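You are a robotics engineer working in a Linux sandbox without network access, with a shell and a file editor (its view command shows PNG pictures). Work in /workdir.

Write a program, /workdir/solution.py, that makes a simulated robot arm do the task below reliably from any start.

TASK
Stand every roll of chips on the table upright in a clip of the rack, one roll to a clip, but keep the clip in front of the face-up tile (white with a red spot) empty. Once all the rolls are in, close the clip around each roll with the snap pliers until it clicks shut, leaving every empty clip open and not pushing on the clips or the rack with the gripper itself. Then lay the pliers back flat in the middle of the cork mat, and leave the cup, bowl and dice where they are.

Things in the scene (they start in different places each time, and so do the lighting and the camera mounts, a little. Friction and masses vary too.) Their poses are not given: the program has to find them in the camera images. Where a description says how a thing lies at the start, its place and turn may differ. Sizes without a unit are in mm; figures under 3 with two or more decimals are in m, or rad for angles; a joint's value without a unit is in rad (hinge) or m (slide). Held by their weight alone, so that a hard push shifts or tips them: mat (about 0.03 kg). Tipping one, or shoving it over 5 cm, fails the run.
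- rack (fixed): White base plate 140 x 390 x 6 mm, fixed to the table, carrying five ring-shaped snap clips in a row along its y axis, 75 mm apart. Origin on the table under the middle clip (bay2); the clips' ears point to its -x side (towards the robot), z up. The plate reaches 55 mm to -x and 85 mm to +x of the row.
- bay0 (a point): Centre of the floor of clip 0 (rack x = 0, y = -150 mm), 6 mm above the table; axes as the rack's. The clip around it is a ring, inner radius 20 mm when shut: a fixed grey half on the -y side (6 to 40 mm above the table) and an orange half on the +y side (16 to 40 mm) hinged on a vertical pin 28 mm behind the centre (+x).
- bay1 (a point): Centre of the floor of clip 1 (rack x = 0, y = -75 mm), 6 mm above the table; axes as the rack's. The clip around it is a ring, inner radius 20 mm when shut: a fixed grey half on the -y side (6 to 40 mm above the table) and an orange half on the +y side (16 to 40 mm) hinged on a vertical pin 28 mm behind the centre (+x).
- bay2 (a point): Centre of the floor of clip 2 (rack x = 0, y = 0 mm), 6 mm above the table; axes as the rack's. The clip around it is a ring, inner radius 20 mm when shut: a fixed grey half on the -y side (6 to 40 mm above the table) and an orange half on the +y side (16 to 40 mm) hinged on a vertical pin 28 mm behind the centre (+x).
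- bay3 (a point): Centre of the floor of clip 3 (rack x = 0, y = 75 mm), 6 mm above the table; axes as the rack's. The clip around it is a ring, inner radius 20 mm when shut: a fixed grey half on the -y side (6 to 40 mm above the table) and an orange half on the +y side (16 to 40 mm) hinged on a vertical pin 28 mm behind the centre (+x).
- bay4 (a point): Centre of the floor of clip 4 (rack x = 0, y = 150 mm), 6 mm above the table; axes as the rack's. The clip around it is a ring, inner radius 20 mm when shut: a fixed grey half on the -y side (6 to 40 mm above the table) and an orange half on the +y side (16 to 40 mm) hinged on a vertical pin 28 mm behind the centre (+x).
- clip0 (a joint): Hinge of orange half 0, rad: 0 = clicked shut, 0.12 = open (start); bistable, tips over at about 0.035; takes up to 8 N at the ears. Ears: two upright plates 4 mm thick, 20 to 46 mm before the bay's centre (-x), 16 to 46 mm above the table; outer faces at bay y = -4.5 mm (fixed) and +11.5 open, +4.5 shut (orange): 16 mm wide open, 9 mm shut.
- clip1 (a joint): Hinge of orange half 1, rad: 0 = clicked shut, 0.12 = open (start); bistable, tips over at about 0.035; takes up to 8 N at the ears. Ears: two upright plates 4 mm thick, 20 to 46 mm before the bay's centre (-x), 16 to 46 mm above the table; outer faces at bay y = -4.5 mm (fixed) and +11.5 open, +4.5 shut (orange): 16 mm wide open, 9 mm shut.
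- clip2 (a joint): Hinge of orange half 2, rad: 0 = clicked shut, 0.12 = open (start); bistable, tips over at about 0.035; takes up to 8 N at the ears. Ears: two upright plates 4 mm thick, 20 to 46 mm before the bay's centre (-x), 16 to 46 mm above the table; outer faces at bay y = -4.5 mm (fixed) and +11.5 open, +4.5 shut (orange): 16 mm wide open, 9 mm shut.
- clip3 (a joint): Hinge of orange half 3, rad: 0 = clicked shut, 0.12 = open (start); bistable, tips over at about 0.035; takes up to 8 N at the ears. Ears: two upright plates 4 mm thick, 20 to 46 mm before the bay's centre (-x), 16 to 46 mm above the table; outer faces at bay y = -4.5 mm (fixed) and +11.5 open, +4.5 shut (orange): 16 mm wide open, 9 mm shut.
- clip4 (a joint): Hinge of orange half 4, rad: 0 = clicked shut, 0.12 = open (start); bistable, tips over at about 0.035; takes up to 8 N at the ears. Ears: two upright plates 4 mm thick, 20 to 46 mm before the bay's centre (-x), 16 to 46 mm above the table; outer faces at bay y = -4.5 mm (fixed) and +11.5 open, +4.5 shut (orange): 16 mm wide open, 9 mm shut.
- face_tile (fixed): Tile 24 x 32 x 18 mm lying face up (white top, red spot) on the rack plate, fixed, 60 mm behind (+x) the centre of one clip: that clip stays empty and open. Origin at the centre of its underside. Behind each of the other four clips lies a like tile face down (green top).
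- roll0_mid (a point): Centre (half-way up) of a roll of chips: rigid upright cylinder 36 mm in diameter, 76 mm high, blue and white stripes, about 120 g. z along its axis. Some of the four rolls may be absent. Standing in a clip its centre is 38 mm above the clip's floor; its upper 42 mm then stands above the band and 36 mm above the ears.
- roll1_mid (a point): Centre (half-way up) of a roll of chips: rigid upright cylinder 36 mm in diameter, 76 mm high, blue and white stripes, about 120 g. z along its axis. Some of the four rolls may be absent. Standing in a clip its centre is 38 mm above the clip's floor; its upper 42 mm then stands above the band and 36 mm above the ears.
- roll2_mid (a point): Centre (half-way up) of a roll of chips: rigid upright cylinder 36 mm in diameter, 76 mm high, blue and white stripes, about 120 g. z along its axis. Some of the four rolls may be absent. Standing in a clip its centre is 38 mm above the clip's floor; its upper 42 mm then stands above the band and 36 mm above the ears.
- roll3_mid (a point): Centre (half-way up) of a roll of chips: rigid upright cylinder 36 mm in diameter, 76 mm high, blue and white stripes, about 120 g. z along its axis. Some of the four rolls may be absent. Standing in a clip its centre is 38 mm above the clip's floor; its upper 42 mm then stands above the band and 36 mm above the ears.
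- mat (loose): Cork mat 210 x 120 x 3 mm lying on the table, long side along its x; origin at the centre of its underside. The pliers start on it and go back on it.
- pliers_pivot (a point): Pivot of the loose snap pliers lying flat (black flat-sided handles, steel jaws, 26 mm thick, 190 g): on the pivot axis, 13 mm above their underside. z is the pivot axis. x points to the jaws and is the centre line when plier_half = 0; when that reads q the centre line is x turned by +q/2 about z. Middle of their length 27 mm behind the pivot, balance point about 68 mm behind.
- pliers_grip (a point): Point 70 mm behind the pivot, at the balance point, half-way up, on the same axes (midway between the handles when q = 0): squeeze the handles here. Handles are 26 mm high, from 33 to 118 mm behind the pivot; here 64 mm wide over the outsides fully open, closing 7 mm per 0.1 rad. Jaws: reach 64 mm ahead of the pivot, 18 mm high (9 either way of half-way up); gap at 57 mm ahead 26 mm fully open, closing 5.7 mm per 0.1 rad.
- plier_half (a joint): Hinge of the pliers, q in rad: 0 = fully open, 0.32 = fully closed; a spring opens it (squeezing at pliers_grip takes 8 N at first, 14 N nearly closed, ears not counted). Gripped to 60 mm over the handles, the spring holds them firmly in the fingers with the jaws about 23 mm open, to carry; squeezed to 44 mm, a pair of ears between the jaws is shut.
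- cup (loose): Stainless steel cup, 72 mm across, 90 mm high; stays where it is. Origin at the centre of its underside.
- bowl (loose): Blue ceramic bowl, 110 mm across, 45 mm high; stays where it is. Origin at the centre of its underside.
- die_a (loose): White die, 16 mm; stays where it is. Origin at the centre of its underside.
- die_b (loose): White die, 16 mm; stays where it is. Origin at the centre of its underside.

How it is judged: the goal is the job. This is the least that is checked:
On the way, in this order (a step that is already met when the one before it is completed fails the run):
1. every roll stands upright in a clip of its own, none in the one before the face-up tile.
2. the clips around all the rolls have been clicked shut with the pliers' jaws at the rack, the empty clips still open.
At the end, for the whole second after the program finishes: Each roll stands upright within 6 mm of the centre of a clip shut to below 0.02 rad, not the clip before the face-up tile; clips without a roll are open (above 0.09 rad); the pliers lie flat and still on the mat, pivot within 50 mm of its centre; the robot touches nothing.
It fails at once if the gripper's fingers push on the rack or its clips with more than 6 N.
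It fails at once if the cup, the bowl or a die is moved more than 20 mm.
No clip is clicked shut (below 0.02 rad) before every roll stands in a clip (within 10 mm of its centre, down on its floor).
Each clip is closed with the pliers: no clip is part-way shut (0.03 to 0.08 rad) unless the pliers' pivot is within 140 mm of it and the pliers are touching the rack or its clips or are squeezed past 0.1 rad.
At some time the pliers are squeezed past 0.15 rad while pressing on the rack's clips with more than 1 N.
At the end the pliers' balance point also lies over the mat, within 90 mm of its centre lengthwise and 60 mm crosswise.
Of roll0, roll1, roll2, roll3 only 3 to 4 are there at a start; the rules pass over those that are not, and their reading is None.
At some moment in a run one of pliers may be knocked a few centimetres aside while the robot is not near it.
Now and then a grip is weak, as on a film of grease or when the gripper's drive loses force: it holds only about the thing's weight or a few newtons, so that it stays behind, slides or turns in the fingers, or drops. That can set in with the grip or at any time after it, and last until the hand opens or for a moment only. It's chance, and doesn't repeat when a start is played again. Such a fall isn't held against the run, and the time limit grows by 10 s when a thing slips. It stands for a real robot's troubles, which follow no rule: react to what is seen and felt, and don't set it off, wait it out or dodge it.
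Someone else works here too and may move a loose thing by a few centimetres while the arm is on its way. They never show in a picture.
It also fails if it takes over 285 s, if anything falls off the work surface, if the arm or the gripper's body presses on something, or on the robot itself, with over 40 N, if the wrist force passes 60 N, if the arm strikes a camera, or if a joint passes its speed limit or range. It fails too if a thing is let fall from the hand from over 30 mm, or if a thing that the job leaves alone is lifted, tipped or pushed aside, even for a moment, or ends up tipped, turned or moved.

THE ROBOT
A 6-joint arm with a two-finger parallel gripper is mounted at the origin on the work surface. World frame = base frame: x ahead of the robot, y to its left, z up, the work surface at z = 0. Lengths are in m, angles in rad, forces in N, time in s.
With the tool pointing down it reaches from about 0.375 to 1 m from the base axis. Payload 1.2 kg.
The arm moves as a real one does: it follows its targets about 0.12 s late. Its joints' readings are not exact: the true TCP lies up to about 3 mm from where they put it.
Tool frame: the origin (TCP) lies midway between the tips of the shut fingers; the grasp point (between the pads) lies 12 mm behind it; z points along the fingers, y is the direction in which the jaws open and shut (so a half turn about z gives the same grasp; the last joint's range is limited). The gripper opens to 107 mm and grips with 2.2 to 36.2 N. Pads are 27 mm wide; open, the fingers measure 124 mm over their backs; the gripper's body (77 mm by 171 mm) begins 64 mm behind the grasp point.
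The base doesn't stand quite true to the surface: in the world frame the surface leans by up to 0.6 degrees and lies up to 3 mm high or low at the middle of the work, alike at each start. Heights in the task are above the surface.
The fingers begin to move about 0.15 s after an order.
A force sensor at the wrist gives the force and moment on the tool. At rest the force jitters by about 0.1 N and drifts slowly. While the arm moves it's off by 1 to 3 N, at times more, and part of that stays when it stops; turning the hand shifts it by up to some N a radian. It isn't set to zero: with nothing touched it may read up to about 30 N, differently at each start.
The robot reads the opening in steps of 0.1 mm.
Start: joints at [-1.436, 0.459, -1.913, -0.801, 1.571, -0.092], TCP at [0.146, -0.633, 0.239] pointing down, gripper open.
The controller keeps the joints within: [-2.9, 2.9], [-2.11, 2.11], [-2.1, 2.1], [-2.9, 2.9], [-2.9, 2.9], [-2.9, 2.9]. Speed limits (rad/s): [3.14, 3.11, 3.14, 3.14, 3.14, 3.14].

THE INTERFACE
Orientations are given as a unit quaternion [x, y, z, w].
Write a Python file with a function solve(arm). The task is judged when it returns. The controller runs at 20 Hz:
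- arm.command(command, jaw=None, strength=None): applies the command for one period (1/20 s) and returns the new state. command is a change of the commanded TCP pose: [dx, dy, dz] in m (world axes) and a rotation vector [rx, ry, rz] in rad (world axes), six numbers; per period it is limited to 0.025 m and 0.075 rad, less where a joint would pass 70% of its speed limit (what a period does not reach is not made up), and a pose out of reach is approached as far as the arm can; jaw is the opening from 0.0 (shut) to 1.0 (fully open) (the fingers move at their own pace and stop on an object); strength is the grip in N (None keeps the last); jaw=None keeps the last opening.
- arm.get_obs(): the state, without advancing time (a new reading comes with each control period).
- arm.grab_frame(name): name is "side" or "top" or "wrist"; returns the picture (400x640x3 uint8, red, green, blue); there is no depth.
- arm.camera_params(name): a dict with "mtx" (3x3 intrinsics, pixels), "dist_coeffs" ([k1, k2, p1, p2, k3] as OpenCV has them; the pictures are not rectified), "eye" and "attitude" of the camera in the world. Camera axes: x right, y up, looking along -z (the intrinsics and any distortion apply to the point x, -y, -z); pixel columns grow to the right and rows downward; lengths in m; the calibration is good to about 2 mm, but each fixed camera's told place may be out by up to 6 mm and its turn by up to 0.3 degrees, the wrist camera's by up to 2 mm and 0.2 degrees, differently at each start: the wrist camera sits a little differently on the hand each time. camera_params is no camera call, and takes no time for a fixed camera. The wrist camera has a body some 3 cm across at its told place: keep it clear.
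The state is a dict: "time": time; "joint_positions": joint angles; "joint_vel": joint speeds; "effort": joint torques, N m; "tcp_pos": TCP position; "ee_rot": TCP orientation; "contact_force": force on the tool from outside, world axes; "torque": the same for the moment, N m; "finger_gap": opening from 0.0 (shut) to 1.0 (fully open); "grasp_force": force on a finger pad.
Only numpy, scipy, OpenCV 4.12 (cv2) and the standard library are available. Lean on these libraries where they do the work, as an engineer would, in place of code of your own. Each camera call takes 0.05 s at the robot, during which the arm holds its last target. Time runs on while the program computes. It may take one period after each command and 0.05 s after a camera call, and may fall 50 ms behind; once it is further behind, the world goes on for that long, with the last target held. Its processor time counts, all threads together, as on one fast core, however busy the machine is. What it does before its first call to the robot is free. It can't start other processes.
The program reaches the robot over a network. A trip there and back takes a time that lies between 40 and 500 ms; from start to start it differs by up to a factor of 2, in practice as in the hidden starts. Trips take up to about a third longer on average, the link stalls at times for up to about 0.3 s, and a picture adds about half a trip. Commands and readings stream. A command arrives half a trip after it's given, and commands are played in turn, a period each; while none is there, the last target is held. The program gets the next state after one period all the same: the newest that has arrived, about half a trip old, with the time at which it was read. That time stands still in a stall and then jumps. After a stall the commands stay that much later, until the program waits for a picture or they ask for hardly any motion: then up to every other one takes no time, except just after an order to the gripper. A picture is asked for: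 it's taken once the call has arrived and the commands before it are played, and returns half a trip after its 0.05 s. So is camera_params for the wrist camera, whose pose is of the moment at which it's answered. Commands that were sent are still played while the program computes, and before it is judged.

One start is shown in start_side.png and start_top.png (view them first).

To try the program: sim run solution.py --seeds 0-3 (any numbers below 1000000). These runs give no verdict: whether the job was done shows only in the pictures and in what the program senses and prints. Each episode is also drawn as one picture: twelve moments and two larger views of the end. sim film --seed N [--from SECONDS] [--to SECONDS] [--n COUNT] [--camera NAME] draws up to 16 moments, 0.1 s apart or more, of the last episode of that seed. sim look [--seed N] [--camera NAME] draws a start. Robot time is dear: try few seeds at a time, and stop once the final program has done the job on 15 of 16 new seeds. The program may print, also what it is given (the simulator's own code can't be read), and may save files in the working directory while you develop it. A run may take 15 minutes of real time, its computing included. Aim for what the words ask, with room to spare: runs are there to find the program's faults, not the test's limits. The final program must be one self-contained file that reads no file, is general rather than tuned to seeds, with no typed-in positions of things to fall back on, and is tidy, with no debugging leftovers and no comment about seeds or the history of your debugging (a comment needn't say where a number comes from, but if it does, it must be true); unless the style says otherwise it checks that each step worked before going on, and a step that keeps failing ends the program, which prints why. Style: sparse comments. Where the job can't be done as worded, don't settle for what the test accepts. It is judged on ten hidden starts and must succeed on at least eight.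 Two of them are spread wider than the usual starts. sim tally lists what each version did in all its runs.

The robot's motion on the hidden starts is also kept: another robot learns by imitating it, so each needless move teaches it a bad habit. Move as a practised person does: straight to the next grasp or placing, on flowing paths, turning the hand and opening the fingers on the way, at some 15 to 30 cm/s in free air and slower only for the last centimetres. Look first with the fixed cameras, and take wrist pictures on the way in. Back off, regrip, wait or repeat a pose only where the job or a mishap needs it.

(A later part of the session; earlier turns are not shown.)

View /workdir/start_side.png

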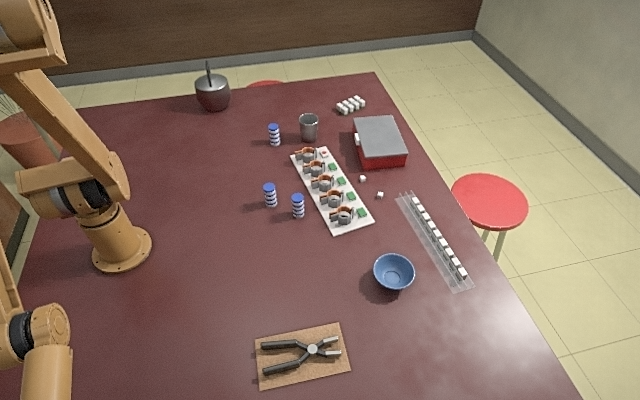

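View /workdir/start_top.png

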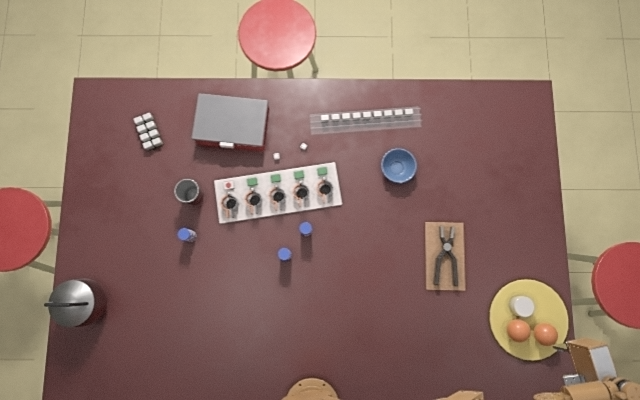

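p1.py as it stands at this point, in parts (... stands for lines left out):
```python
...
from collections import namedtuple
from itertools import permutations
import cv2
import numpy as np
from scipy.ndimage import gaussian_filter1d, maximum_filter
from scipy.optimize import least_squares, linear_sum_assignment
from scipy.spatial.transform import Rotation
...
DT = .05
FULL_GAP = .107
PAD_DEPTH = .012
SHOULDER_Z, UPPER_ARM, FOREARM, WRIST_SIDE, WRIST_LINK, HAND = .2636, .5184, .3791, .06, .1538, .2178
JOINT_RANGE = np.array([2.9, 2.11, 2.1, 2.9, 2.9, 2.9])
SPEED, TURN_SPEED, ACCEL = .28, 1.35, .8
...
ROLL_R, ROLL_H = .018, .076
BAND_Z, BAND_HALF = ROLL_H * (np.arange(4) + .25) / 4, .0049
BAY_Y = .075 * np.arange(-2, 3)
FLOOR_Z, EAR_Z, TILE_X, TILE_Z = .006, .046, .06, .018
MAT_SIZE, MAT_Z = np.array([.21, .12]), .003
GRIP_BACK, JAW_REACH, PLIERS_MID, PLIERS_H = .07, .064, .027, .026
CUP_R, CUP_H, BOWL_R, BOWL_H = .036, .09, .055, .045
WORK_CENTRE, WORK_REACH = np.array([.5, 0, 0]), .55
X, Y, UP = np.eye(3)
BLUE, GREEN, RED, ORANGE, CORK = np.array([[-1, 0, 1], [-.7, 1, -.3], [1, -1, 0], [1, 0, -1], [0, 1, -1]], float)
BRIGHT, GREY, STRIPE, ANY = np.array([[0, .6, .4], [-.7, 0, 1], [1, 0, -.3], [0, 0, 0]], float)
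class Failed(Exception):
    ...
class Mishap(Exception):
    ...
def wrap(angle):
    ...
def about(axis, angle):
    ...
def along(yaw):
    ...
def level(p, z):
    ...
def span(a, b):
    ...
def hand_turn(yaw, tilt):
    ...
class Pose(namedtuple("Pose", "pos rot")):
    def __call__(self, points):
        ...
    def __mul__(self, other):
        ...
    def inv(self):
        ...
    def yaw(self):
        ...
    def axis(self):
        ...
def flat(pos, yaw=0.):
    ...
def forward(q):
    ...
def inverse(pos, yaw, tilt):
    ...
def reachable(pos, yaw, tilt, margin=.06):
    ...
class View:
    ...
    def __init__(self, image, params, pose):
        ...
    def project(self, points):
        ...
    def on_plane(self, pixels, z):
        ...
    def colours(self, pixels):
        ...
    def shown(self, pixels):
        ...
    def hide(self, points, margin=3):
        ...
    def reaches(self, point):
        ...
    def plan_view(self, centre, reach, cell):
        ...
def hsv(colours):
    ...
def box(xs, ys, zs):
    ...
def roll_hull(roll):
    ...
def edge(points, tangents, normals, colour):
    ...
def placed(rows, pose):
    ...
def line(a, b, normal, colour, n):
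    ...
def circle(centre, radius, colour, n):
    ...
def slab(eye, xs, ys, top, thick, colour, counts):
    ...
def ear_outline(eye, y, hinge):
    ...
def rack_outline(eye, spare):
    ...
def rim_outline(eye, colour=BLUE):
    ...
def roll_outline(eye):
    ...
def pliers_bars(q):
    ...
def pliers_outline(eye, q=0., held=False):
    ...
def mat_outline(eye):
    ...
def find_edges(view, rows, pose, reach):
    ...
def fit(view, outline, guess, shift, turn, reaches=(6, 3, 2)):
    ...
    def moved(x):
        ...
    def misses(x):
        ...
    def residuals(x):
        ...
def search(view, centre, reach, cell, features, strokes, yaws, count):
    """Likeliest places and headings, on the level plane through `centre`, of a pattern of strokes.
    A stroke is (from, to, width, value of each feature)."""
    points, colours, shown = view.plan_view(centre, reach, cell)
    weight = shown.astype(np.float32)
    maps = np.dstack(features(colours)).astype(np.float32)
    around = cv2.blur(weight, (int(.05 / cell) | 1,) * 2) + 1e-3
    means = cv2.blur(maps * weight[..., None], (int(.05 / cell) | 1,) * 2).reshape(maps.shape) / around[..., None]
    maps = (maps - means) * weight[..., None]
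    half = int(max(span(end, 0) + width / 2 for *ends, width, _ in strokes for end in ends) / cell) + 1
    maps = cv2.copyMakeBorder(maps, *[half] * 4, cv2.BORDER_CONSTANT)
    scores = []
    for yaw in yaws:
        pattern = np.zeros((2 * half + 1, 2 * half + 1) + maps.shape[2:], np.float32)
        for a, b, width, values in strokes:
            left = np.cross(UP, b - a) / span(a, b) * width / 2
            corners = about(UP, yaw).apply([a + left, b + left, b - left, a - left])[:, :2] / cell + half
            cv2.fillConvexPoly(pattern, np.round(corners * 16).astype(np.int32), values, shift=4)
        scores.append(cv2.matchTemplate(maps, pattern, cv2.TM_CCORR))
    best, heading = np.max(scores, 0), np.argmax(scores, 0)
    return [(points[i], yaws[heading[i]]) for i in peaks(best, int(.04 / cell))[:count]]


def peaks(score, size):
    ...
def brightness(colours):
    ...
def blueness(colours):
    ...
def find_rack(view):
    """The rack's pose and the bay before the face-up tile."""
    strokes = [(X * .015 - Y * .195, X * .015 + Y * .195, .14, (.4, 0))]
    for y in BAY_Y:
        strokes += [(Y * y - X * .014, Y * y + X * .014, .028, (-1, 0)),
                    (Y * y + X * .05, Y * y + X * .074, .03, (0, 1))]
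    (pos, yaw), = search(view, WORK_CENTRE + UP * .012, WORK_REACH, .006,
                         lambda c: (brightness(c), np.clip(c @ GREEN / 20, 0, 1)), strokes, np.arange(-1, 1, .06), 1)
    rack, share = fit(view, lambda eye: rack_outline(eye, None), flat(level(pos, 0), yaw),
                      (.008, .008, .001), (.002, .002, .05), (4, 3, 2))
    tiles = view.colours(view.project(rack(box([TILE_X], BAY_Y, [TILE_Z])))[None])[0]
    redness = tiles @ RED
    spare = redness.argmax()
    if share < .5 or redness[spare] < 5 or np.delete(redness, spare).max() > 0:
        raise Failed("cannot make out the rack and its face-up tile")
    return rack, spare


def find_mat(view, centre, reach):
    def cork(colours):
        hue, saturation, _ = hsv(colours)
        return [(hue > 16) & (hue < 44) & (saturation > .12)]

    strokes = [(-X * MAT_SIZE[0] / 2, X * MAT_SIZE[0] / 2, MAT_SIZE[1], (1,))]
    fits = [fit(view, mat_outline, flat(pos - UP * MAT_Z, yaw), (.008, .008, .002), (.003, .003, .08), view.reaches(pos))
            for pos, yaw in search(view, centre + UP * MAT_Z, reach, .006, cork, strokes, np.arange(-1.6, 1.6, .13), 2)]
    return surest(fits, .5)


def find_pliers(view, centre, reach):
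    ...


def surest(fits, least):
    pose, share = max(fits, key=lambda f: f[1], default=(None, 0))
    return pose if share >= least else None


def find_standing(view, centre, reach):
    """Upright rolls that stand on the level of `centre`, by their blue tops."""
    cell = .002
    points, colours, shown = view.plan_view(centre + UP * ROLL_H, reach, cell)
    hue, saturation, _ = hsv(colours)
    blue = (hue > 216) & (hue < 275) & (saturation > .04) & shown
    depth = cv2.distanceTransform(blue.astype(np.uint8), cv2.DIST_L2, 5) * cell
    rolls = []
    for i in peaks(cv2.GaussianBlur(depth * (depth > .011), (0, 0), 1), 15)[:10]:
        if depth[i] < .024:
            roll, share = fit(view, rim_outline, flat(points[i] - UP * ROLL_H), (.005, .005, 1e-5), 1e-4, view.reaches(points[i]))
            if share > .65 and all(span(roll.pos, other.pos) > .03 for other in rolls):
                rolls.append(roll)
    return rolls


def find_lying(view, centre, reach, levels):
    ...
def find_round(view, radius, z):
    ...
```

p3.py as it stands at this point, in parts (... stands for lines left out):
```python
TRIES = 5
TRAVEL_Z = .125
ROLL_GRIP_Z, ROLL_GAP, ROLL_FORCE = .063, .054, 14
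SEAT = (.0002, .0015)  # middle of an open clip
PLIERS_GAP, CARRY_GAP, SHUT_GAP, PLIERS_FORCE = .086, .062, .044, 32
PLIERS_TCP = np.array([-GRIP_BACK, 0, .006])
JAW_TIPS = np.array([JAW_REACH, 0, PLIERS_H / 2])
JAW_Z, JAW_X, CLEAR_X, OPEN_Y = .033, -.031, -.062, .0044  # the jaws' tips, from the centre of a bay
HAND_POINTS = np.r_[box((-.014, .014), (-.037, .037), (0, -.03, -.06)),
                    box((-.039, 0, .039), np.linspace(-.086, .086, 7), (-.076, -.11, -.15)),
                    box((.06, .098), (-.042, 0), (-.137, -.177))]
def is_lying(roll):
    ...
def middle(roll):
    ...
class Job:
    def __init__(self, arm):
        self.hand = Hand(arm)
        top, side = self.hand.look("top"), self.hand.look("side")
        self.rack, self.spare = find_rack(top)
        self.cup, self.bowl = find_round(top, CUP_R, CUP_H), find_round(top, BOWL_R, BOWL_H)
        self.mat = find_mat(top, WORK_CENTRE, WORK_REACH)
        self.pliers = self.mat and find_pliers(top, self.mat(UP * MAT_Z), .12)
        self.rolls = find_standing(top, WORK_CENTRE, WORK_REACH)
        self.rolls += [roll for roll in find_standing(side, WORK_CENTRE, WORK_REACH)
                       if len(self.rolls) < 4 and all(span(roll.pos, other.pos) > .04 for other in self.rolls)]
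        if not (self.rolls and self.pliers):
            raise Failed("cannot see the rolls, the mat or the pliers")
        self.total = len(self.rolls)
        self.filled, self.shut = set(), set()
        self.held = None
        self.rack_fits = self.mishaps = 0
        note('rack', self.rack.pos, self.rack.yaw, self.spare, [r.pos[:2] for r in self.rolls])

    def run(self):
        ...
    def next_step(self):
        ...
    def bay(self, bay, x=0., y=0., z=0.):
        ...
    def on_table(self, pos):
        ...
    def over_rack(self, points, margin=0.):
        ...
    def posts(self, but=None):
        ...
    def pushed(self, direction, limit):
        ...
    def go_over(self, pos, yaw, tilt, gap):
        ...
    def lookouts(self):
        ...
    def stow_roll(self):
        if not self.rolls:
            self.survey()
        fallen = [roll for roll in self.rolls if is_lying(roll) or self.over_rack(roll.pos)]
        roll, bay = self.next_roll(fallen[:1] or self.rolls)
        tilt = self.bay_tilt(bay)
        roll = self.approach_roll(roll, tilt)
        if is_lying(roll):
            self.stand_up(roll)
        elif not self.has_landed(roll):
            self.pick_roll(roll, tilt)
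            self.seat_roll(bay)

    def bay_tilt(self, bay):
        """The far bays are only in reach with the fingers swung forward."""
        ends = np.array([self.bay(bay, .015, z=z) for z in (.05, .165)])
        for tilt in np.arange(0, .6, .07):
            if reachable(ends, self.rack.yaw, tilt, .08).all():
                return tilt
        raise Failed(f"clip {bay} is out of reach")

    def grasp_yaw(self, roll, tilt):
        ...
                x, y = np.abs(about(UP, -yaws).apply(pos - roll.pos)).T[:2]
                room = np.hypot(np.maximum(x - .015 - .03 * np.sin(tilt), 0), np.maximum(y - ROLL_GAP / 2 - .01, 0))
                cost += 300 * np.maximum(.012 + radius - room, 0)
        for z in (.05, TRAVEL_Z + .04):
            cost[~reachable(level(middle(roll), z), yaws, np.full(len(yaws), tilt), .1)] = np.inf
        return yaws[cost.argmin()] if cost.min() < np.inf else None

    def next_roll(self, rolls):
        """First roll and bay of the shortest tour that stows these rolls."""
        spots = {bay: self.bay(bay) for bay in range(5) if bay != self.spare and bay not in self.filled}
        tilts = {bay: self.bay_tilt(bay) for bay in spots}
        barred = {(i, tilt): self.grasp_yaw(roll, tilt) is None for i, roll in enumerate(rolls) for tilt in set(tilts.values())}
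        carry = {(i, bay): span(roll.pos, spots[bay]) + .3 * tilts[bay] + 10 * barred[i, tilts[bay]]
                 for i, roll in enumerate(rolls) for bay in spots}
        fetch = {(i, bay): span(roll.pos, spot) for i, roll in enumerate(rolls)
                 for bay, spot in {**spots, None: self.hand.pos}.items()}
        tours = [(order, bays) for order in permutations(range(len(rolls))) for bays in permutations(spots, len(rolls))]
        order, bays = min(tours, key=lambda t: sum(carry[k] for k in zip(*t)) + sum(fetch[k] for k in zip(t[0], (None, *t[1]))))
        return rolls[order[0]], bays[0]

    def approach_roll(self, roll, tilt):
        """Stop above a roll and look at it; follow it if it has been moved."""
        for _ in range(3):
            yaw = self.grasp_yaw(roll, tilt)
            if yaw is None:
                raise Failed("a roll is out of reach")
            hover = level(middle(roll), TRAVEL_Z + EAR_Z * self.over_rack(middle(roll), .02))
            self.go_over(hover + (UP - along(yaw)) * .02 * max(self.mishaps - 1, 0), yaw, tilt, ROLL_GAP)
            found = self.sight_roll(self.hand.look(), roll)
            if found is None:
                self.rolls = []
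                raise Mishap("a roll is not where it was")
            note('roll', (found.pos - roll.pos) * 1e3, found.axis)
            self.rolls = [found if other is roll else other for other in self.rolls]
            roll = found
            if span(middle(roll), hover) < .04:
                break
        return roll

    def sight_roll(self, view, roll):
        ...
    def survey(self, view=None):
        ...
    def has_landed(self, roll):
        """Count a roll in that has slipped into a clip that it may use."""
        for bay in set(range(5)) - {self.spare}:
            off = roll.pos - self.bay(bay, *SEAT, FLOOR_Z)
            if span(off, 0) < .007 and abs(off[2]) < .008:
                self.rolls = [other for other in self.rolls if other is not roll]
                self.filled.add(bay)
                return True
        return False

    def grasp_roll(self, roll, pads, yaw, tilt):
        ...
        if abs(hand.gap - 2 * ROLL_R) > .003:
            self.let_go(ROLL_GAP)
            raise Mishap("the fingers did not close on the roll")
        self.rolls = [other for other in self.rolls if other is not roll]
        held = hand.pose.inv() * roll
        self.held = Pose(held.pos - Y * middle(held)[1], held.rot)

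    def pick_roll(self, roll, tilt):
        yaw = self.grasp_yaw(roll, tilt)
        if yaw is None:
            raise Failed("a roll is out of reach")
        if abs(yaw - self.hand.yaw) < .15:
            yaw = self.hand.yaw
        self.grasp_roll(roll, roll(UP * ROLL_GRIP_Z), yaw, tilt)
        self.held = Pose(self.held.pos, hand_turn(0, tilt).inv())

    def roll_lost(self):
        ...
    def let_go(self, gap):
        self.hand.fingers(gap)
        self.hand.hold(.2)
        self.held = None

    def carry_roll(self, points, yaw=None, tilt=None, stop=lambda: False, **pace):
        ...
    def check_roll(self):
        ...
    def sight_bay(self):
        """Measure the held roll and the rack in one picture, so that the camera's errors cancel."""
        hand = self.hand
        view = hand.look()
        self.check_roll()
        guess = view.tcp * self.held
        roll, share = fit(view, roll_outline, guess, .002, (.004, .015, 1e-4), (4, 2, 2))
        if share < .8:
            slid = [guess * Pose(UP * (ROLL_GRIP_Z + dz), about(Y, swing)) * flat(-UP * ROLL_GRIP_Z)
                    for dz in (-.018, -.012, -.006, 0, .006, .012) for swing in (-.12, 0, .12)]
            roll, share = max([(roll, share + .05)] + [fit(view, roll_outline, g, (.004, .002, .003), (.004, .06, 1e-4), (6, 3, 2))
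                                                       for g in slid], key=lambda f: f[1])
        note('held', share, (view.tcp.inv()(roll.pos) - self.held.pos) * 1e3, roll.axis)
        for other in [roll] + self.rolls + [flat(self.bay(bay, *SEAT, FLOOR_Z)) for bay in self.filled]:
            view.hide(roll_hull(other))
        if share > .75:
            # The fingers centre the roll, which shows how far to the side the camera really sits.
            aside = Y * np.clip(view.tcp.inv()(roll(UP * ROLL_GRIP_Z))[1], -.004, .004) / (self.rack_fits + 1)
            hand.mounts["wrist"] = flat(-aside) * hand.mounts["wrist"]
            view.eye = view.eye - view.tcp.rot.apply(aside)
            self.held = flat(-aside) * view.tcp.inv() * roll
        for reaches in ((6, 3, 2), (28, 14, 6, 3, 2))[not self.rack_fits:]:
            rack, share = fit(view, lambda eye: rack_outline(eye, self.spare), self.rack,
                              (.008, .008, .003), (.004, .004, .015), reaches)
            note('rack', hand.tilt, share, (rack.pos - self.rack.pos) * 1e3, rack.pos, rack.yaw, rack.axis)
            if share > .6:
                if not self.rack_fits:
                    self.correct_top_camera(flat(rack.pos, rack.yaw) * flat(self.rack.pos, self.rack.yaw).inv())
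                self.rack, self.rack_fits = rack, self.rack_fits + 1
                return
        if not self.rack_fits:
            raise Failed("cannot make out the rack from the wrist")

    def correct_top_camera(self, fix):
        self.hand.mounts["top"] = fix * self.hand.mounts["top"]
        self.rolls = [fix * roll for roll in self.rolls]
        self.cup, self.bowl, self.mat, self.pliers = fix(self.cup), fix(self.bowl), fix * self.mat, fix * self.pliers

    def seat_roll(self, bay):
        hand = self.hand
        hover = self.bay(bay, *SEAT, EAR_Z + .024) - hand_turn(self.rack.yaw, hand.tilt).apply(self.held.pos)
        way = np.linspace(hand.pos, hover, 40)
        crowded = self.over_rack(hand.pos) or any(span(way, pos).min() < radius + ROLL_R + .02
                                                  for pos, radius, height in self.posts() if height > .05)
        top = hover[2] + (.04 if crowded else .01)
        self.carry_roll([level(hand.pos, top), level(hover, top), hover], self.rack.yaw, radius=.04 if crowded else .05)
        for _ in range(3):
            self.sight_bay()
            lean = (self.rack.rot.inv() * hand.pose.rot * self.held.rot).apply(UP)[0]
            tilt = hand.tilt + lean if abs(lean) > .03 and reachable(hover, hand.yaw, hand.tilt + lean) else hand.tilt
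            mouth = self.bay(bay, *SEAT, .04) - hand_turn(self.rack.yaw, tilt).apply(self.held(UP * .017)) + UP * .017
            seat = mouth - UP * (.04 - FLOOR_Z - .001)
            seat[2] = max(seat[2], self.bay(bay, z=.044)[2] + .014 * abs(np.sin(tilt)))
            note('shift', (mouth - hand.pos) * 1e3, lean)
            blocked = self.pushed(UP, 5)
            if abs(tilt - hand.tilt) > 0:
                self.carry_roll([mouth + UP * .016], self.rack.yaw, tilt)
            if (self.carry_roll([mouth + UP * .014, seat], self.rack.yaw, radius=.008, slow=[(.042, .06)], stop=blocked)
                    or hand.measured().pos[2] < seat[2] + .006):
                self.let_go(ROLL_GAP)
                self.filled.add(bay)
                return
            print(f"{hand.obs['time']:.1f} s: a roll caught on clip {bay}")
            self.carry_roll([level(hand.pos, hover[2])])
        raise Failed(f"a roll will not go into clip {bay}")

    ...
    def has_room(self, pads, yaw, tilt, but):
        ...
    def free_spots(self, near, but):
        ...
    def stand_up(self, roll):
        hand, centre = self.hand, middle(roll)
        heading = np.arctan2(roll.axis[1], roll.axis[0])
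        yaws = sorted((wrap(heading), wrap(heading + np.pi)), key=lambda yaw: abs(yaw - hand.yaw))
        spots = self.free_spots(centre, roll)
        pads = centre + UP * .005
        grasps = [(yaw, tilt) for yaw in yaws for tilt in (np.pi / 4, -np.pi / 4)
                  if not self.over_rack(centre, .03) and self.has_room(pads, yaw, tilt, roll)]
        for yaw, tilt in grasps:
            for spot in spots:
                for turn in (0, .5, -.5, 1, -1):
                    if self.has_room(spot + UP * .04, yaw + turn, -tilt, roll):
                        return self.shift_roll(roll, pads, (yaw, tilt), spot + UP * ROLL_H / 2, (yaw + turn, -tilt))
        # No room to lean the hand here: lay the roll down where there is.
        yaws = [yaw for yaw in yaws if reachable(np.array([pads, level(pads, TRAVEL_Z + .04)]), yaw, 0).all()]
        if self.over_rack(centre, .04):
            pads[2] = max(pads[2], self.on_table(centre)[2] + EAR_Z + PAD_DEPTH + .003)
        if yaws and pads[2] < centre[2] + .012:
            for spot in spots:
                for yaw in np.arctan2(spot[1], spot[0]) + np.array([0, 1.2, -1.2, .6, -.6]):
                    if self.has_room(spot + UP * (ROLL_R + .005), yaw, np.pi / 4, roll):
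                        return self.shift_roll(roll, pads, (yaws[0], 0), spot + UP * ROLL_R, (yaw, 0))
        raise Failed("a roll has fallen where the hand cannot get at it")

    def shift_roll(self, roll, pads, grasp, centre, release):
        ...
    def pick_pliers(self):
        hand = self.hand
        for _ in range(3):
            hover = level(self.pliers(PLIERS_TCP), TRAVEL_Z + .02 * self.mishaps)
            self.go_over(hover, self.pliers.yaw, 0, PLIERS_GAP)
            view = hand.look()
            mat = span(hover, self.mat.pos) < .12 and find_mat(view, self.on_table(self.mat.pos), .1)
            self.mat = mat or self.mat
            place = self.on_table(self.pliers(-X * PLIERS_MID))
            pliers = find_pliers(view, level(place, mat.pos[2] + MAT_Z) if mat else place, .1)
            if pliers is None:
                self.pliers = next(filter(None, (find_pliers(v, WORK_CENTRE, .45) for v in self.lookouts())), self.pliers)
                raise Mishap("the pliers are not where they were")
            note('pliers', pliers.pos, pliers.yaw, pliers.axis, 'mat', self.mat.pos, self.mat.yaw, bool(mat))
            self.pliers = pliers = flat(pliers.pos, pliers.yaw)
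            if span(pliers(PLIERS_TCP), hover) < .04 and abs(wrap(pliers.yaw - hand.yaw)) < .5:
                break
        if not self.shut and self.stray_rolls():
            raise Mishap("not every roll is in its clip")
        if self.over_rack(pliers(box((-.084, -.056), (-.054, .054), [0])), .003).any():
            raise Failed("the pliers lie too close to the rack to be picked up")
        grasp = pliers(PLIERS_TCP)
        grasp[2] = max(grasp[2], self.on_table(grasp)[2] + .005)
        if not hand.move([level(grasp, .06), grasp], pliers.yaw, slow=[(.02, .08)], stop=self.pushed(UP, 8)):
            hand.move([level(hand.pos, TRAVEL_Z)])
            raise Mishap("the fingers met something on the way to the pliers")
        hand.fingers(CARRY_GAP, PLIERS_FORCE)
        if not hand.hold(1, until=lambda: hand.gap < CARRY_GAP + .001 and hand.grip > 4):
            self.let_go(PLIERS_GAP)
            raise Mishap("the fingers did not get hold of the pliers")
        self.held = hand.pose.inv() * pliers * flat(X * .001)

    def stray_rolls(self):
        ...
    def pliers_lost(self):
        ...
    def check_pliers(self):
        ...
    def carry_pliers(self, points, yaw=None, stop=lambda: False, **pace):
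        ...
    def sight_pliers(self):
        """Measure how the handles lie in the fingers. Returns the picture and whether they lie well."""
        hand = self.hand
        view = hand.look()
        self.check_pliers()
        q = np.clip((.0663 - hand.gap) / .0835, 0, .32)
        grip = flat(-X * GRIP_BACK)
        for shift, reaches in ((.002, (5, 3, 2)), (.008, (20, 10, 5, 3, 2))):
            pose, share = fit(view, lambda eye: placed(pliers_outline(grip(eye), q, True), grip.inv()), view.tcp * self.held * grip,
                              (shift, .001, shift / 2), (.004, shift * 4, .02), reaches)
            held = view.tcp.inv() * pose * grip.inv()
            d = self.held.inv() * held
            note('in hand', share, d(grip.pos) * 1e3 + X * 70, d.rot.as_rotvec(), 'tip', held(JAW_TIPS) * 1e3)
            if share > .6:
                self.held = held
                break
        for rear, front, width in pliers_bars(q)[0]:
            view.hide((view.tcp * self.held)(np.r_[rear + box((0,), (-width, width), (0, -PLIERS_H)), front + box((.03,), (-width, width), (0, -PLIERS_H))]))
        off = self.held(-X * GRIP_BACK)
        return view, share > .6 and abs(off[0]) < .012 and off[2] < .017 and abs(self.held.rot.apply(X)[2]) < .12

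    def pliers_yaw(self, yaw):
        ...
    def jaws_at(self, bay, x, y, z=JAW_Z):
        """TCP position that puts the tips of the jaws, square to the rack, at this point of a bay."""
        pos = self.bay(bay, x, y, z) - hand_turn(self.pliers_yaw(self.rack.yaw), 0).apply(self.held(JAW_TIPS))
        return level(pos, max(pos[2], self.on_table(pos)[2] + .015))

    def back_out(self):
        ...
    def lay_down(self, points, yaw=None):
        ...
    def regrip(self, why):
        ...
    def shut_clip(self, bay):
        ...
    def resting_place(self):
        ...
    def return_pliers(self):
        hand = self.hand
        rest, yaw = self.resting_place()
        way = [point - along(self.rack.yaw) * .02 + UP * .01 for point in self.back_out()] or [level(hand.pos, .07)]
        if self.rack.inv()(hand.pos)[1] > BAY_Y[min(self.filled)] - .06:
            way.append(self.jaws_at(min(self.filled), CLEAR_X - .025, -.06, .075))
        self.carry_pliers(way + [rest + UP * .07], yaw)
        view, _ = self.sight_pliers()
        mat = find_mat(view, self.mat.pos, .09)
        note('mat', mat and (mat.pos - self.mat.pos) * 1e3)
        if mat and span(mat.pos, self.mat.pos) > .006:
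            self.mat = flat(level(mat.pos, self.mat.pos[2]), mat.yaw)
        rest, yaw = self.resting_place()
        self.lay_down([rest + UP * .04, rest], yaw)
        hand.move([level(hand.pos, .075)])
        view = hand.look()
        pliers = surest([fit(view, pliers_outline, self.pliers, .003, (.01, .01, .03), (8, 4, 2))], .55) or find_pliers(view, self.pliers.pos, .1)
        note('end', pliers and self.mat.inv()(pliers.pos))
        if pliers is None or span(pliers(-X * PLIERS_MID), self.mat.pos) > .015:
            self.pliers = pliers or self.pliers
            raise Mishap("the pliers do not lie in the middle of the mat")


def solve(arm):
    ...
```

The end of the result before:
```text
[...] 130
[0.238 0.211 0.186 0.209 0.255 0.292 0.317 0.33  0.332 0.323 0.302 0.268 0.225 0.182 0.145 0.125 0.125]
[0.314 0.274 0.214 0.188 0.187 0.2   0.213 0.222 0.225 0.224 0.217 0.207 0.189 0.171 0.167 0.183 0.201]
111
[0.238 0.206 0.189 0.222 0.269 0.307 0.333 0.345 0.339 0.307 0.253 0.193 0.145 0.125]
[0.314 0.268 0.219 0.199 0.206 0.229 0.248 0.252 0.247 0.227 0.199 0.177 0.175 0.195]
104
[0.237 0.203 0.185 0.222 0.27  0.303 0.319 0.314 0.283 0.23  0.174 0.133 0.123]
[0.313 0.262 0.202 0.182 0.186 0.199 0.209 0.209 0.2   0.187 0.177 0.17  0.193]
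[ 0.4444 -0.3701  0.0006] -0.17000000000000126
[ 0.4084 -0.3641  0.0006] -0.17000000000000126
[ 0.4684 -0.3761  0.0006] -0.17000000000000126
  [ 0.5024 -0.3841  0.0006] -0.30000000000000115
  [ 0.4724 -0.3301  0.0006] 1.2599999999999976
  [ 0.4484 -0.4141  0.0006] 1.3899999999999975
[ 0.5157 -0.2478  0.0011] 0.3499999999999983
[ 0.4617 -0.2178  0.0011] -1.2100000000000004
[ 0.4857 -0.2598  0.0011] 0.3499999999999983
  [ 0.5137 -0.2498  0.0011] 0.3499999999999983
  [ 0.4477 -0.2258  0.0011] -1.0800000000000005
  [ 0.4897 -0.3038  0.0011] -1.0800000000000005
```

```bash
cd /workdir; python3 - <<'E'
def rep(s,a,b):
    assert a in s,a
    return s.replace(a,b)
s=open('p1.py').read()
s=rep(s,'''    points, colours, shown = view.plan_view(centre, reach, cell)
    weight''','''    half = int(max(span(end, 0) + width / 2 for *ends, width, _ in strokes for end in ends) / cell) + 1
    points, colours, shown = view.plan_view(centre, reach + half * cell, cell)
    weight''')
s=rep(s,'''    half = int(max(span(end, 0) + width / 2 for *ends, width, _ in strokes for end in ends) / cell) + 1
    maps = cv2.copyMakeBorder(maps, *[half] * 4, cv2.BORDER_CONSTANT)
''','')
s=rep(s,"[(points[i], yaws","[(points[half:, half:][i], yaws")
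s=rep(s,"search(view, WORK_CENTRE + UP * .012, WORK_REACH, .006,","search(view, WORK_CENTRE + UP * .012, WORK_REACH - .195, .006,")
s=rep(s,"strokes, np.arange(-1.6, 1.6, .13), 2)","strokes, np.arange(-1.6, 1.6, .1), 3)")
s=rep(s,'''def find_standing''','''def find_again(view, pose, outline, finder):
    """A flat thing, where it was last seen or else nearby."""
    unmoved = fit(view, outline, pose, (.004, .004, .001), (.003, .003, .02), view.reaches(pose.pos))
    return surest([unmoved], .8) or finder(view, pose.pos, .11)


def find_standing''')
open('p1.py','w').write(s)

s=open('p3.py').read()
s=rep(s,'''        tilt = self.bay_tilt(bay)
        roll = self.approach_roll(roll, tilt)
''','''        roll = self.approach_roll(roll, bay)
''')
s=rep(s,"self.pick_roll(roll, tilt)\n","self.pick_roll(roll, bay)\n")
a=s.index('    def bay_tilt');b=s.index('    def next_roll')
s=s[:a]+'''    def grasp_for(self, roll, bay):
        """Heading, tilt and cost of the best grasp that reaches both the roll and the bay: clear of the
        roll's neighbours, square to the rack, and tilted only as far as distant places call for."""
        turns, tilts = np.meshgrid(np.linspace(-1.6, 1.6, 33), np.arange(0, .6, .05))
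        yaws, cost = self.rack.yaw + turns, np.abs(turns) + 4 * tilts
        for pos, radius, height in self.posts(roll):
            if height > .04:
                x, y = np.abs(along(yaws) @ (pos - roll.pos)), np.abs(along(yaws + np.pi / 2) @ (pos - roll.pos))
                room = np.hypot(np.maximum(x - .015 - .03 * np.sin(tilts), 0), np.maximum(y - ROLL_GAP / 2 - .01, 0))
                cost += 300 * np.maximum(.012 + radius - room, 0)
        for z in (.05, TRAVEL_Z + EAR_Z):
            cost += 100 * ~reachable(level(middle(roll), z), yaws, tilts, .1)
            cost += 100 * ~reachable(self.bay(bay, .015, z=z), self.rack.yaw, tilts, .08)
        best = cost.argmin()
        return yaws.flat[best], tilts.flat[best], cost.flat[best]

'''+s[b:]
a=s.index('        tilts = {bay: self.bay_tilt');b=s.index('        fetch =')
s=s[:a]+'''        carry = {(i, bay): span(roll.pos, spots[bay]) + .07 * self.grasp_for(roll, bay)[2]
                 for i, roll in enumerate(rolls) for bay in spots}
'''+s[b:]
s=rep(s,"def approach_roll(self, roll, tilt):","def approach_roll(self, roll, bay):")
s=rep(s,'''            yaw = self.grasp_yaw(roll, tilt)
            if yaw is None:
                raise Failed("a roll is out of reach")
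            hover''','''            yaw, tilt, _ = self.grasp_for(roll, bay)
            hover''')
a=s.index('    def pick_roll');b=s.index('        self.grasp_roll(roll, roll(UP')
s=s[:a]+'''    def pick_roll(self, roll, bay):
        yaw, tilt, _ = self.grasp_for(roll, bay)
        if abs(yaw - self.hand.yaw) < .15 and abs(tilt - self.hand.tilt) < .06:
            yaw, tilt = self.hand.yaw, self.hand.tilt
'''+s[b:]
s=rep(s,'''                self.filled.add(bay)
                return
''','''                self.filled.add(bay)
                self.rack_from[bay] = self.rack
                return
''')
s=rep(s,"        self.held = None\n        self.rack_fits","        self.held = self.as_gripped = None\n        self.rack_from = {}\n        self.rack_fits")
s=rep(s,'''        pos = self.bay(bay, x, y, z) - hand_turn''','''        tips = self.rack_from.get(bay, self.rack)([x, BAY_Y[bay] + y, z])
        pos = tips - hand_turn''')
s=rep(s,'''        grasps = [(yaw, tilt) for yaw in yaws for tilt in (np.pi / 4, -np.pi / 4)
''','''        grasps = [(yaw, tilt) for yaw, tilt in ((wrap(heading + np.pi), np.pi / 4), (heading, -np.pi / 4))
''')
a=s.index("        yaws = [yaw for yaw in yaws if reachable");b=s.index("        raise Failed(\"a roll has fallen")
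s=s[:a]+'''        if self.over_rack(centre, .04):
            pads[2] = max(pads[2], self.on_table(centre)[2] + EAR_Z + PAD_DEPTH + .003)
        for yaw, tilt in ((wrap(heading + np.pi), np.pi / 4), (heading, -np.pi / 4)):
            if pads[2] < centre[2] + .012 and reachable(np.array([pads, level(pads, TRAVEL_Z + .04)]), yaw, 0).all():
                for spot in spots:
                    for turn in np.arctan2(spot[1], spot[0]) + np.array([0, 1.4, -1.4]):
                        if self.has_room(spot + UP * (ROLL_R + .005), turn, tilt, roll):
                            return self.shift_roll(roll, pads, (yaw, 0), spot + UP * ROLL_R, (turn, 0))
'''+s[b:]
s=rep(s,"        yaws = sorted((wrap(heading), wrap(heading + np.pi)), key=lambda yaw: abs(yaw - hand.yaw))\n","")
s=rep(s,"        hand, centre = self.hand, middle(roll)\n","        centre = middle(roll)\n")
a=s.index("            mat = span(hover, self.mat.pos)");b=s.index("            if pliers is None:")
s=s[:a]+'''            mat = span(hover, self.mat.pos) < .12 and find_again(view, self.mat, mat_outline, find_mat)
            self.mat = mat or self.mat
            floor = mat.pos[2] + MAT_Z if mat else self.on_table(hover)[2]
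            pliers = find_again(view, flat(level(self.pliers.pos, floor), self.pliers.yaw), pliers_outline, find_pliers)
'''+s[b:]
s=rep(s,"self.held = hand.pose.inv() * pliers * flat(X * .001)","self.held = self.as_gripped = hand.pose.inv() * pliers * flat(X * .0005)")
s=rep(s,"view.tcp * self.held * grip,\n                              (shift, .001, shift / 2), (.004, shift * 4, .02), reaches)","view.tcp * self.as_gripped * grip,\n                              (shift, .001, play), (.003, play * 8, .01), reaches)")
s=rep(s,"for shift, reaches in ((.002, (5, 3, 2)), (.008, (20, 10, 5, 3, 2))):","for shift, play, reaches in ((.002, .0003, (6, 3, 2)), (.008, .004, (20, 10, 5, 3, 2))):")
s=rep(s,"d = self.held.inv() * held","d = self.as_gripped.inv() * held")
s=s.replace("            if share > .6:\n                self.held = held","            if share > .55:\n                self.held = held").replace("return view, share > .6 and","return view, share > .55 and")
s=rep(s,"mat = find_mat(view, self.mat.pos, .09)","mat = find_again(view, self.mat, mat_outline, find_mat)")
s=rep(s,"pliers = surest([fit(view, pliers_outline, self.pliers, .003, (.01, .01, .03), (8, 4, 2))], .55) or find_pliers(view, self.pliers.pos, .1)","pliers = find_again(view, self.pliers, pliers_outline, find_pliers)")
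s=rep(s,"self.bowl, self.mat, self.pliers = fix(self.cup), fix(self.bowl), fix * self.mat, fix * self.pliers","self.bowl, self.mat, self.pliers = fix(self.cup), fix(self.bowl), fix * self.mat, fix * self.pliers")
s=rep(s,"self.correct_top_camera(flat(rack.pos, rack.yaw) * flat(self.rack.pos, self.rack.yaw).inv())","self.correct_top_camera(flat(level(rack.pos - self.rack.pos, 0)))")
s=rep(s,"            mat = span(hover, self.mat.pos) < .12 and find_again(view, self.mat, mat_outline","            mat = span(hover, self.mat.pos) < .12 and find_again(view, flat(self.on_table(self.mat.pos), self.mat.yaw), mat_outline")
open('p3.py','w').write(s)
E
cat > run.sh <<'E'
cat p1.py p2.py p3.py rec.py $2 > t.py; sim run t.py --seeds $1 > out.txt; grep -v -e ' look ' -e drawn -e printed: out.txt | sed 's/(forces smoothed.*limit)//'
E
sh run.sh 2,4,5,6
```

```text
seed 2: ran (52.91 s, 0.79 s of it while the program computed)
  peaks : {'wrist_N': 5.63, 'joint_speed': 0.37}; upsets: ['roll0 was moved 19 mm at 5.8 s', 'pliers knocked at 49.4 s']
    0.0 #1 rack [0.6337 0.1325 0.0014] 0.3864 1 [array([0.5523, 0.3792]), array([ 0.4865, -0.1214]), array([0.5244, 0.0695]), array([0.4207, 0.1549])]
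    6.5 #2 roll [  8.1405 -12.5567   1.3331] [-0. -0.  1.]
    9.6 #3 held 0.9474 [-2.8709  0.1081  4.293 ] [-0.0009 -0.0034  1.    ]
    9.6 #3 rack 0.1 0.9931 [-6.674  -3.7679 -1.7751] [ 0.627   0.1287 -0.0004] 0.3889 [ 0.0028 -0.0045  1.    ]
    9.6 #3 shift [ -9.1846  -5.0959 -28.5476] -0.0035
    12.6 #4 roll [-0.8453  0.8373 -0.3792] [-0. -0.  1.]
    15.3 #5 held 0.9659 [-1.9034  0.1465  0.223 ] [-0.0046 -0.0073  1.    ]
    15.3 #5 rack 0.0 0.9692 [ 0.4633  0.8128 -0.3644] [ 0.6275  0.1296 -0.0008] 0.389 [ 0.0007 -0.0087  1.    ]
    15.3 #5 shift [ -1.2965  -0.0182 -30.136 ] -0.0048
    18.3 #6 roll [-0.215   1.2927 -0.4219] [-0. -0.  1.]
    21.3 #7 held 0.9425 [-2.2244  0.1802  0.2392] [-0.0067 -0.0066  1.    ]
    21.3 #7 rack 0.0 0.984 [ 0.2411  0.2255 -0.3069] [ 0.6277  0.1298 -0.0011] 0.3896 [-0.0002 -0.0097  1.    ]
    21.3 #7 shift [ -1.7287  -0.4764 -30.024 ] -0.0052
    24.2 #8 roll [0.9035 0.3196 1.294 ] [-0. -0.  1.]
    26.9 #9 held 0.957 [-0.4705  0.078   0.0932] [ 0.0011 -0.0024  1.    ]
    26.9 #9 rack 0.05 1.0 [-0.3418  0.3374 -0.8138] [ 0.6274  0.1301 -0.0019] 0.3916 [ 0.0017 -0.0113  0.9999]
    26.9 #9 shift [ -0.9485   0.2153 -30.4056] 0.0018
    31.1 #10 pliers [ 0.4845 -0.265   0.0005] -0.3571 [0.0027 0.0006 1.    ] mat [ 0.4591 -0.253  -0.0032] -0.2346 True
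    31.1 #11 check [array([-0.0008,  0.1506]), array([-0.0027, -0.1506]), array([-0.0009,  0.0749]), array([-0.0007, -0.0005])] {0, 2, 3, 4}
    34.8 #12 in hand 0.8868 [ 0.3435 -0.36    0.5946] [ 0.0031  0.0021 -0.0019] tip [-134.8708   -0.648    -7.307 ]
    36.1 #12   sq 0 44.9027 26.3446 [-0.5831 -1.9564 -0.4928]
    36.4 #13 in hand 0.6944 [ 0.5826 -0.4843 -0.2551] [-0.0013 -0.      0.013 ] tip [-135.0707    1.2748   -6.7486]
    38.6 #13   sq 2 44.9027 26.0574 [0.2926 0.047  0.0926]
    38.9 #14 in hand 0.6972 [ 0.4844 -0.3963 -0.4871] [0.0003 0.     0.013 ] tip [-134.9733    1.3382   -6.5112]
    40.8 #14   sq 3 45.017 24.4966 [-0.2389 -0.2646  0.4795]
    41.1 #15 in hand 0.7636 [ 0.504  -0.355  -0.5571] [-0.0005  0.0001  0.0136] tip [-134.9933    1.4713   -6.4251]
    43.1 #15   sq 4 44.9027 26.2256 [-0.103   0.8962  0.7623]
    43.4 #16 in hand 0.7818 [ 0.4981 -0.3331 -0.6008] [-0.0002 -0.0008  0.0128] tip [-134.9772    1.3845   -6.5011]
    46.0 #17 in hand 0.75 [ 0.5276  0.2395 -0.2453] [0.0049 0.0021 0.0005] tip [-135.0547    0.2491   -6.4715]
    46.0 #17 mat [-0.151  -0.0822  0.4239]
    48.2 #18 end [0.0253 0.0006 0.0044]
    48.2 #18 END
    LOG /workdir/d/r23186_15548.pkl
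seed 4: ran (56.73 s, 1.16 s of it while the program computed)
  peaks : {'wrist_N': 5.5, 'joint_speed': 0.37}
    0.0 #1 rack [0.6204 0.0188 0.0004] 0.038 0 [array([0.45  , 0.0893]), array([0.3998, 0.2225]), array([ 0.4824, -0.0586])]
    6.5 #2 roll [ 1.7501 -2.0601  0.4478] [-0. -0.  1.]
    9.5 #3 held 0.9888 [-3.0124 -0.0825  4.0669] [-0.0029 -0.0034  1.    ]
    9.5 #3 rack 0.0 0.9604 [ 4.976  -1.1965 -3.2633] [ 0.6254  0.0176 -0.0029] 0.0501 [-0.0029 -0.0069  1.    ]
    9.5 #3 shift [  1.8766  -1.7462 -29.1864] -0.0005
    12.7 s: a roll is not where it was
    15.4 #5 survey [(array([0.4548, 0.0882, 0.038 ]), np.False_), (array([0.4048, 0.2212, 0.038 ]), np.False_)]
    18.1 s: a roll is not where it was
    20.9 #7 survey [(array([0.455, 0.088, 0.038]), np.False_), (array([0.4048, 0.2213, 0.038 ]), np.False_)]
    23.4 #8 roll [-0.9269  0.7629 -2.8821] [-0. -0.  1.]
    26.3 #9 held 1.0 [ 0.4558  0.0102 -0.6051] [-0.0032 -0.0026  1.    ]
    26.3 #9 rack 0.0 0.9643 [ 0.6117 -0.0657  0.097 ] [ 0.626   0.0176 -0.0028] 0.051 [-0.0026 -0.008   1.    ]
    26.3 #9 shift [  1.1709   0.0885 -30.4187] -0.0016
    29.5 #10 roll [-3.2264  0.6248 -1.7137] [-0. -0.  1.]
    32.6 #11 held 0.978 [-1.6858  0.2352  0.7182] [ 0.0038 -0.0032  1.    ]
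    32.6 #11 rack 0.0 1.0 [0.579  0.3755 0.0045] [ 0.6266  0.0179 -0.0028] 0.0518 [-0.0009 -0.0091  1.    ]
    32.6 #11 shift [ -1.1166   0.3073 -29.0929] 0.0038
    36.9 #12 pliers [ 0.3824 -0.3516 -0.0023] -0.7708 [-0.0031  0.0021  1.    ] mat [ 0.3601 -0.3435 -0.0056] -0.7478 True
    36.9 #13 check [array([0.0008, 0.0751]), array([-0.0006,  0.0007]), array([0.0014, 0.1501])] {2, 3, 4}
    41.0 #14 in hand 0.6789 [ 0.0481 -1.2852 -0.2515] [-0.0028  0.0002 -0.0074] tip [-134.5474   -2.2396   -6.721 ]
    42.3 #14   sq 2 44.9027 23.8143 [-0.9305 -2.4146 -0.7289]
    42.6 #15 in hand 0.7545 [ 0.1154 -0.4436 -0.6615] [-0.0025  0.0002 -0.005 ] tip [-134.6159   -1.0818   -6.3181]
    44.6 #15   sq 3 44.9027 23.2709 [-1.4623  0.7707 -0.6919]
    44.9 #16 in hand 0.7431 [ 0.1617 -0.4729 -0.4642] [-0.0025 -0.0001 -0.0041] tip [-134.6588   -0.9852   -6.555 ]
    46.8 #16   sq 4 44.9027 24.102 [ 0.3756  1.3177 -0.3568]
    47.1 #17 in hand 0.8624 [ 0.2501 -0.5464 -0.6514] [-0.0025 -0.     -0.0055] tip [-134.7476   -1.2524   -6.3558]
    49.8 #18 in hand 0.7027 [ 0.0483 -0.2499  0.2206] [ 0.0032  0.0025 -0.0053] tip [-134.5784   -0.9985   -6.885 ]
    49.8 #18 mat [-0.0073 -0.151   0.3882]
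    51.9 #19 end [0.026  0.0001 0.0038]
    51.9 #19 END
    LOG /workdir/d/r23184_15549.pkl
seed 5: ran (54.31 s, 0.79 s of it while the program computed)
  peaks : {'wrist_N': 4.84, 'joint_speed': 0.36}; upsets: ['pliers knocked at 19.8 s']
    0.0 #1 rack [0.6404 0.1243 0.0007] 0.0232 1 [array([0.539, 0.016]), array([0.3906, 0.1691]), array([0.4694, 0.2774]), array([ 0.4457, -0.0185])]
    6.7 #2 roll [-3.0191 -1.7839  0.8133] [-0. -0.  1.]
    9.9 #3 held 0.989 [-3.2238  0.2992  4.3291] [ 0.0005 -0.0006  1.    ]
    9.9 #3 rack 0.0 1.0 [-0.8861 -1.994  -2.3561] [ 0.6395  0.1223 -0.0016] 0.032 [-0.0027 -0.0059  1.    ]
    9.9 #3 shift [ -2.9468  -2.3031 -28.8835] 0.0029
    12.7 #4 roll [-0.9589  0.0753 -2.544 ] [-0. -0.  1.]
    15.5 #5 held 0.977 [-2.5794  0.2691  0.6559] [-0.0014 -0.0038  1.    ]
    15.5 #5 rack 0.0 0.9741 [0.5476 0.1637 0.1109] [ 0.6401  0.1225 -0.0015] 0.0317 [-0.0031 -0.0094  1.    ]
    15.5 #5 shift [ -1.9171  -0.0604 -29.2282] 0.0009
    18.8 #6 roll [-1.8521  0.0871 -1.8877] [-0. -0.  1.]
    22.0 #7 held 0.989 [-2.3344  0.3198  0.9007] [ 0.0069 -0.0038  1.    ]
    22.0 #7 rack 0.05 0.9893 [0.5438 0.0568 0.0472] [ 0.6406  0.1225 -0.0015] 0.0326 [-0.0025 -0.0098  0.9999]
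    22.0 #7 shift [ -1.8538   0.011  -29.1321] 0.0078
    24.9 #8 roll [-1.6448  0.2879 -0.3939] [-0. -0.  1.]
    27.9 #9 held 1.0 [-2.6106  0.4012  1.7812] [ 0.002  -0.0062  1.    ]
    27.9 #9 rack 0.1 1.0 [ 0.3194  0.3129 -0.0871] [ 0.6409  0.1229 -0.0016] 0.0335 [-0.0016 -0.0113  0.9999]
    27.9 #9 shift [ -2.4845   0.1559 -28.3447] 0.0024
    32.1 #10 pliers [ 0.5278 -0.2341 -0.0012] -0.309 [-0.0036  0.0016  1.    ] mat [ 0.4861 -0.2303 -0.0038] -0.521 True
    32.1 #11 check [array([-0.0033, -0.1496]), array([-0.0007,  0.0755]), array([-0.0003,  0.1511]), array([-0.0014, -0.0002])] {0, 2, 3, 4}
    35.8 #12 in hand 0.8899 [ 0.4823  0.1363 -0.4781] [ 0.002   0.0027 -0.0077] tip [-135.0132   -0.9268   -6.1552]
    37.1 #12   sq 0 44.7885 23.766 [ 0.7883 -0.9936 -0.9004]
    37.4 #13 in hand 0.7315 [ 0.5965 -0.5639 -0.5122] [-0.0003  0.0023  0.0026] tip [-135.1257   -0.211    -6.1778]
    39.7 #13   sq 2 44.7885 23.5503 [-0.1214  0.6341 -0.993 ]
    40.0 #14 in hand 0.7798 [ 0.6688 -0.3134 -0.7834] [-0.0011  0.0025 -0.005 ] tip [-135.1994   -0.9698   -5.8803]
    42.0 #14   sq 3 44.7885 23.8127 [-1.5194  0.3379 -0.68  ]
    42.3 #15 in hand 0.7798 [ 0.6828 -0.3051 -0.8209] [-0.0014  0.0026 -0.0043] tip [-135.2153   -0.86     -5.8274]
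    44.4 #15   sq 4 44.7885 23.9217 [-2.3429 -0.4744 -0.1273]
    44.6 #16 in hand 0.7407 [ 0.788  -0.3714 -0.7874] [ 0.      0.0024 -0.0018] tip [-135.3192   -0.615    -5.8842]
    47.3 #17 in hand 0.7818 [ 0.3201  0.0658 -0.3944] [ 0.0059  0.0023 -0.002 ] tip [-134.8491   -0.2815   -6.2977]
    47.3 #17 mat [ 0.0968 -0.8486  0.5739]
    49.5 #18 end [ 0.0256 -0.0004  0.0029]
    49.5 #18 END
    LOG /workdir/d/r23185_15556.pkl
seed 6: ran (43.08 s, 1.74 s of it while the program computed)
  peaks : {'wrist_N': 1.44, 'joint_speed': 0.33}; upsets: ['pliers knocked at 7.4 s']
    0.0 #1 rack [0.6211 0.1035 0.001 ] -0.1502 0 [array([0.4098, 0.3647]), array([0.5016, 0.0244]), array([0.3954, 0.1626]), array([0.3568, 0.2957])]
    7.4 s: a roll is not where it was
    10.3 #3 survey [(array([0.41 , 0.365, 0.038]), np.False_), (array([0.5017, 0.0247, 0.038 ]), np.False_), (array([0.3954, 0.1629, 0.038 ]), np.False_), (array([0.3569, 0.2959, 0.038 ]), np.False_)]
    13.4 s: a roll is not where it was
    16.4 #5 survey [(array([0.4101, 0.3648, 0.038 ]), np.False_), (array([0.5016, 0.0246, 0.038 ]), np.False_), (array([0.3957, 0.1627, 0.038 ]), np.False_), (array([0.3568, 0.2959, 0.038 ]), np.False_)]
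    19.5 s: a roll is not where it was
    22.4 #7 survey [(array([0.4098, 0.3648, 0.038 ]), np.False_), (array([0.5016, 0.0246, 0.038 ]), np.False_), (array([0.3958, 0.1627, 0.038 ]), np.False_), (array([0.3568, 0.2959, 0.038 ]), np.False_)]
    25.5 s: a roll is not where it was
    28.2 #9 survey [(array([0.4097, 0.3647, 0.038 ]), np.False_), (array([0.5016, 0.0247, 0.038 ]), np.False_), (array([0.3956, 0.1628, 0.038 ]), np.False_), (array([0.357, 0.296, 0.038]), np.False_)]
    31.3 s: a roll is not where it was
    34.0 #11 survey [(array([0.4101, 0.3646, 0.038 ]), np.False_), (array([0.5015, 0.0245, 0.038 ]), np.False_), (array([0.3955, 0.1629, 0.038 ]), np.False_), (array([0.3568, 0.2958, 0.038 ]), np.False_)]
    36.9 #12 roll [3.5962 3.1006 1.0486] [-0.  0.  1.]
    39.3 s: a roll slipped from the fingers
    Stopped: a step keeps failing: a roll slipped from the fingers
    39.3 #12 END
    LOG /workdir/d/r23178_15554.pkl
4 run
```

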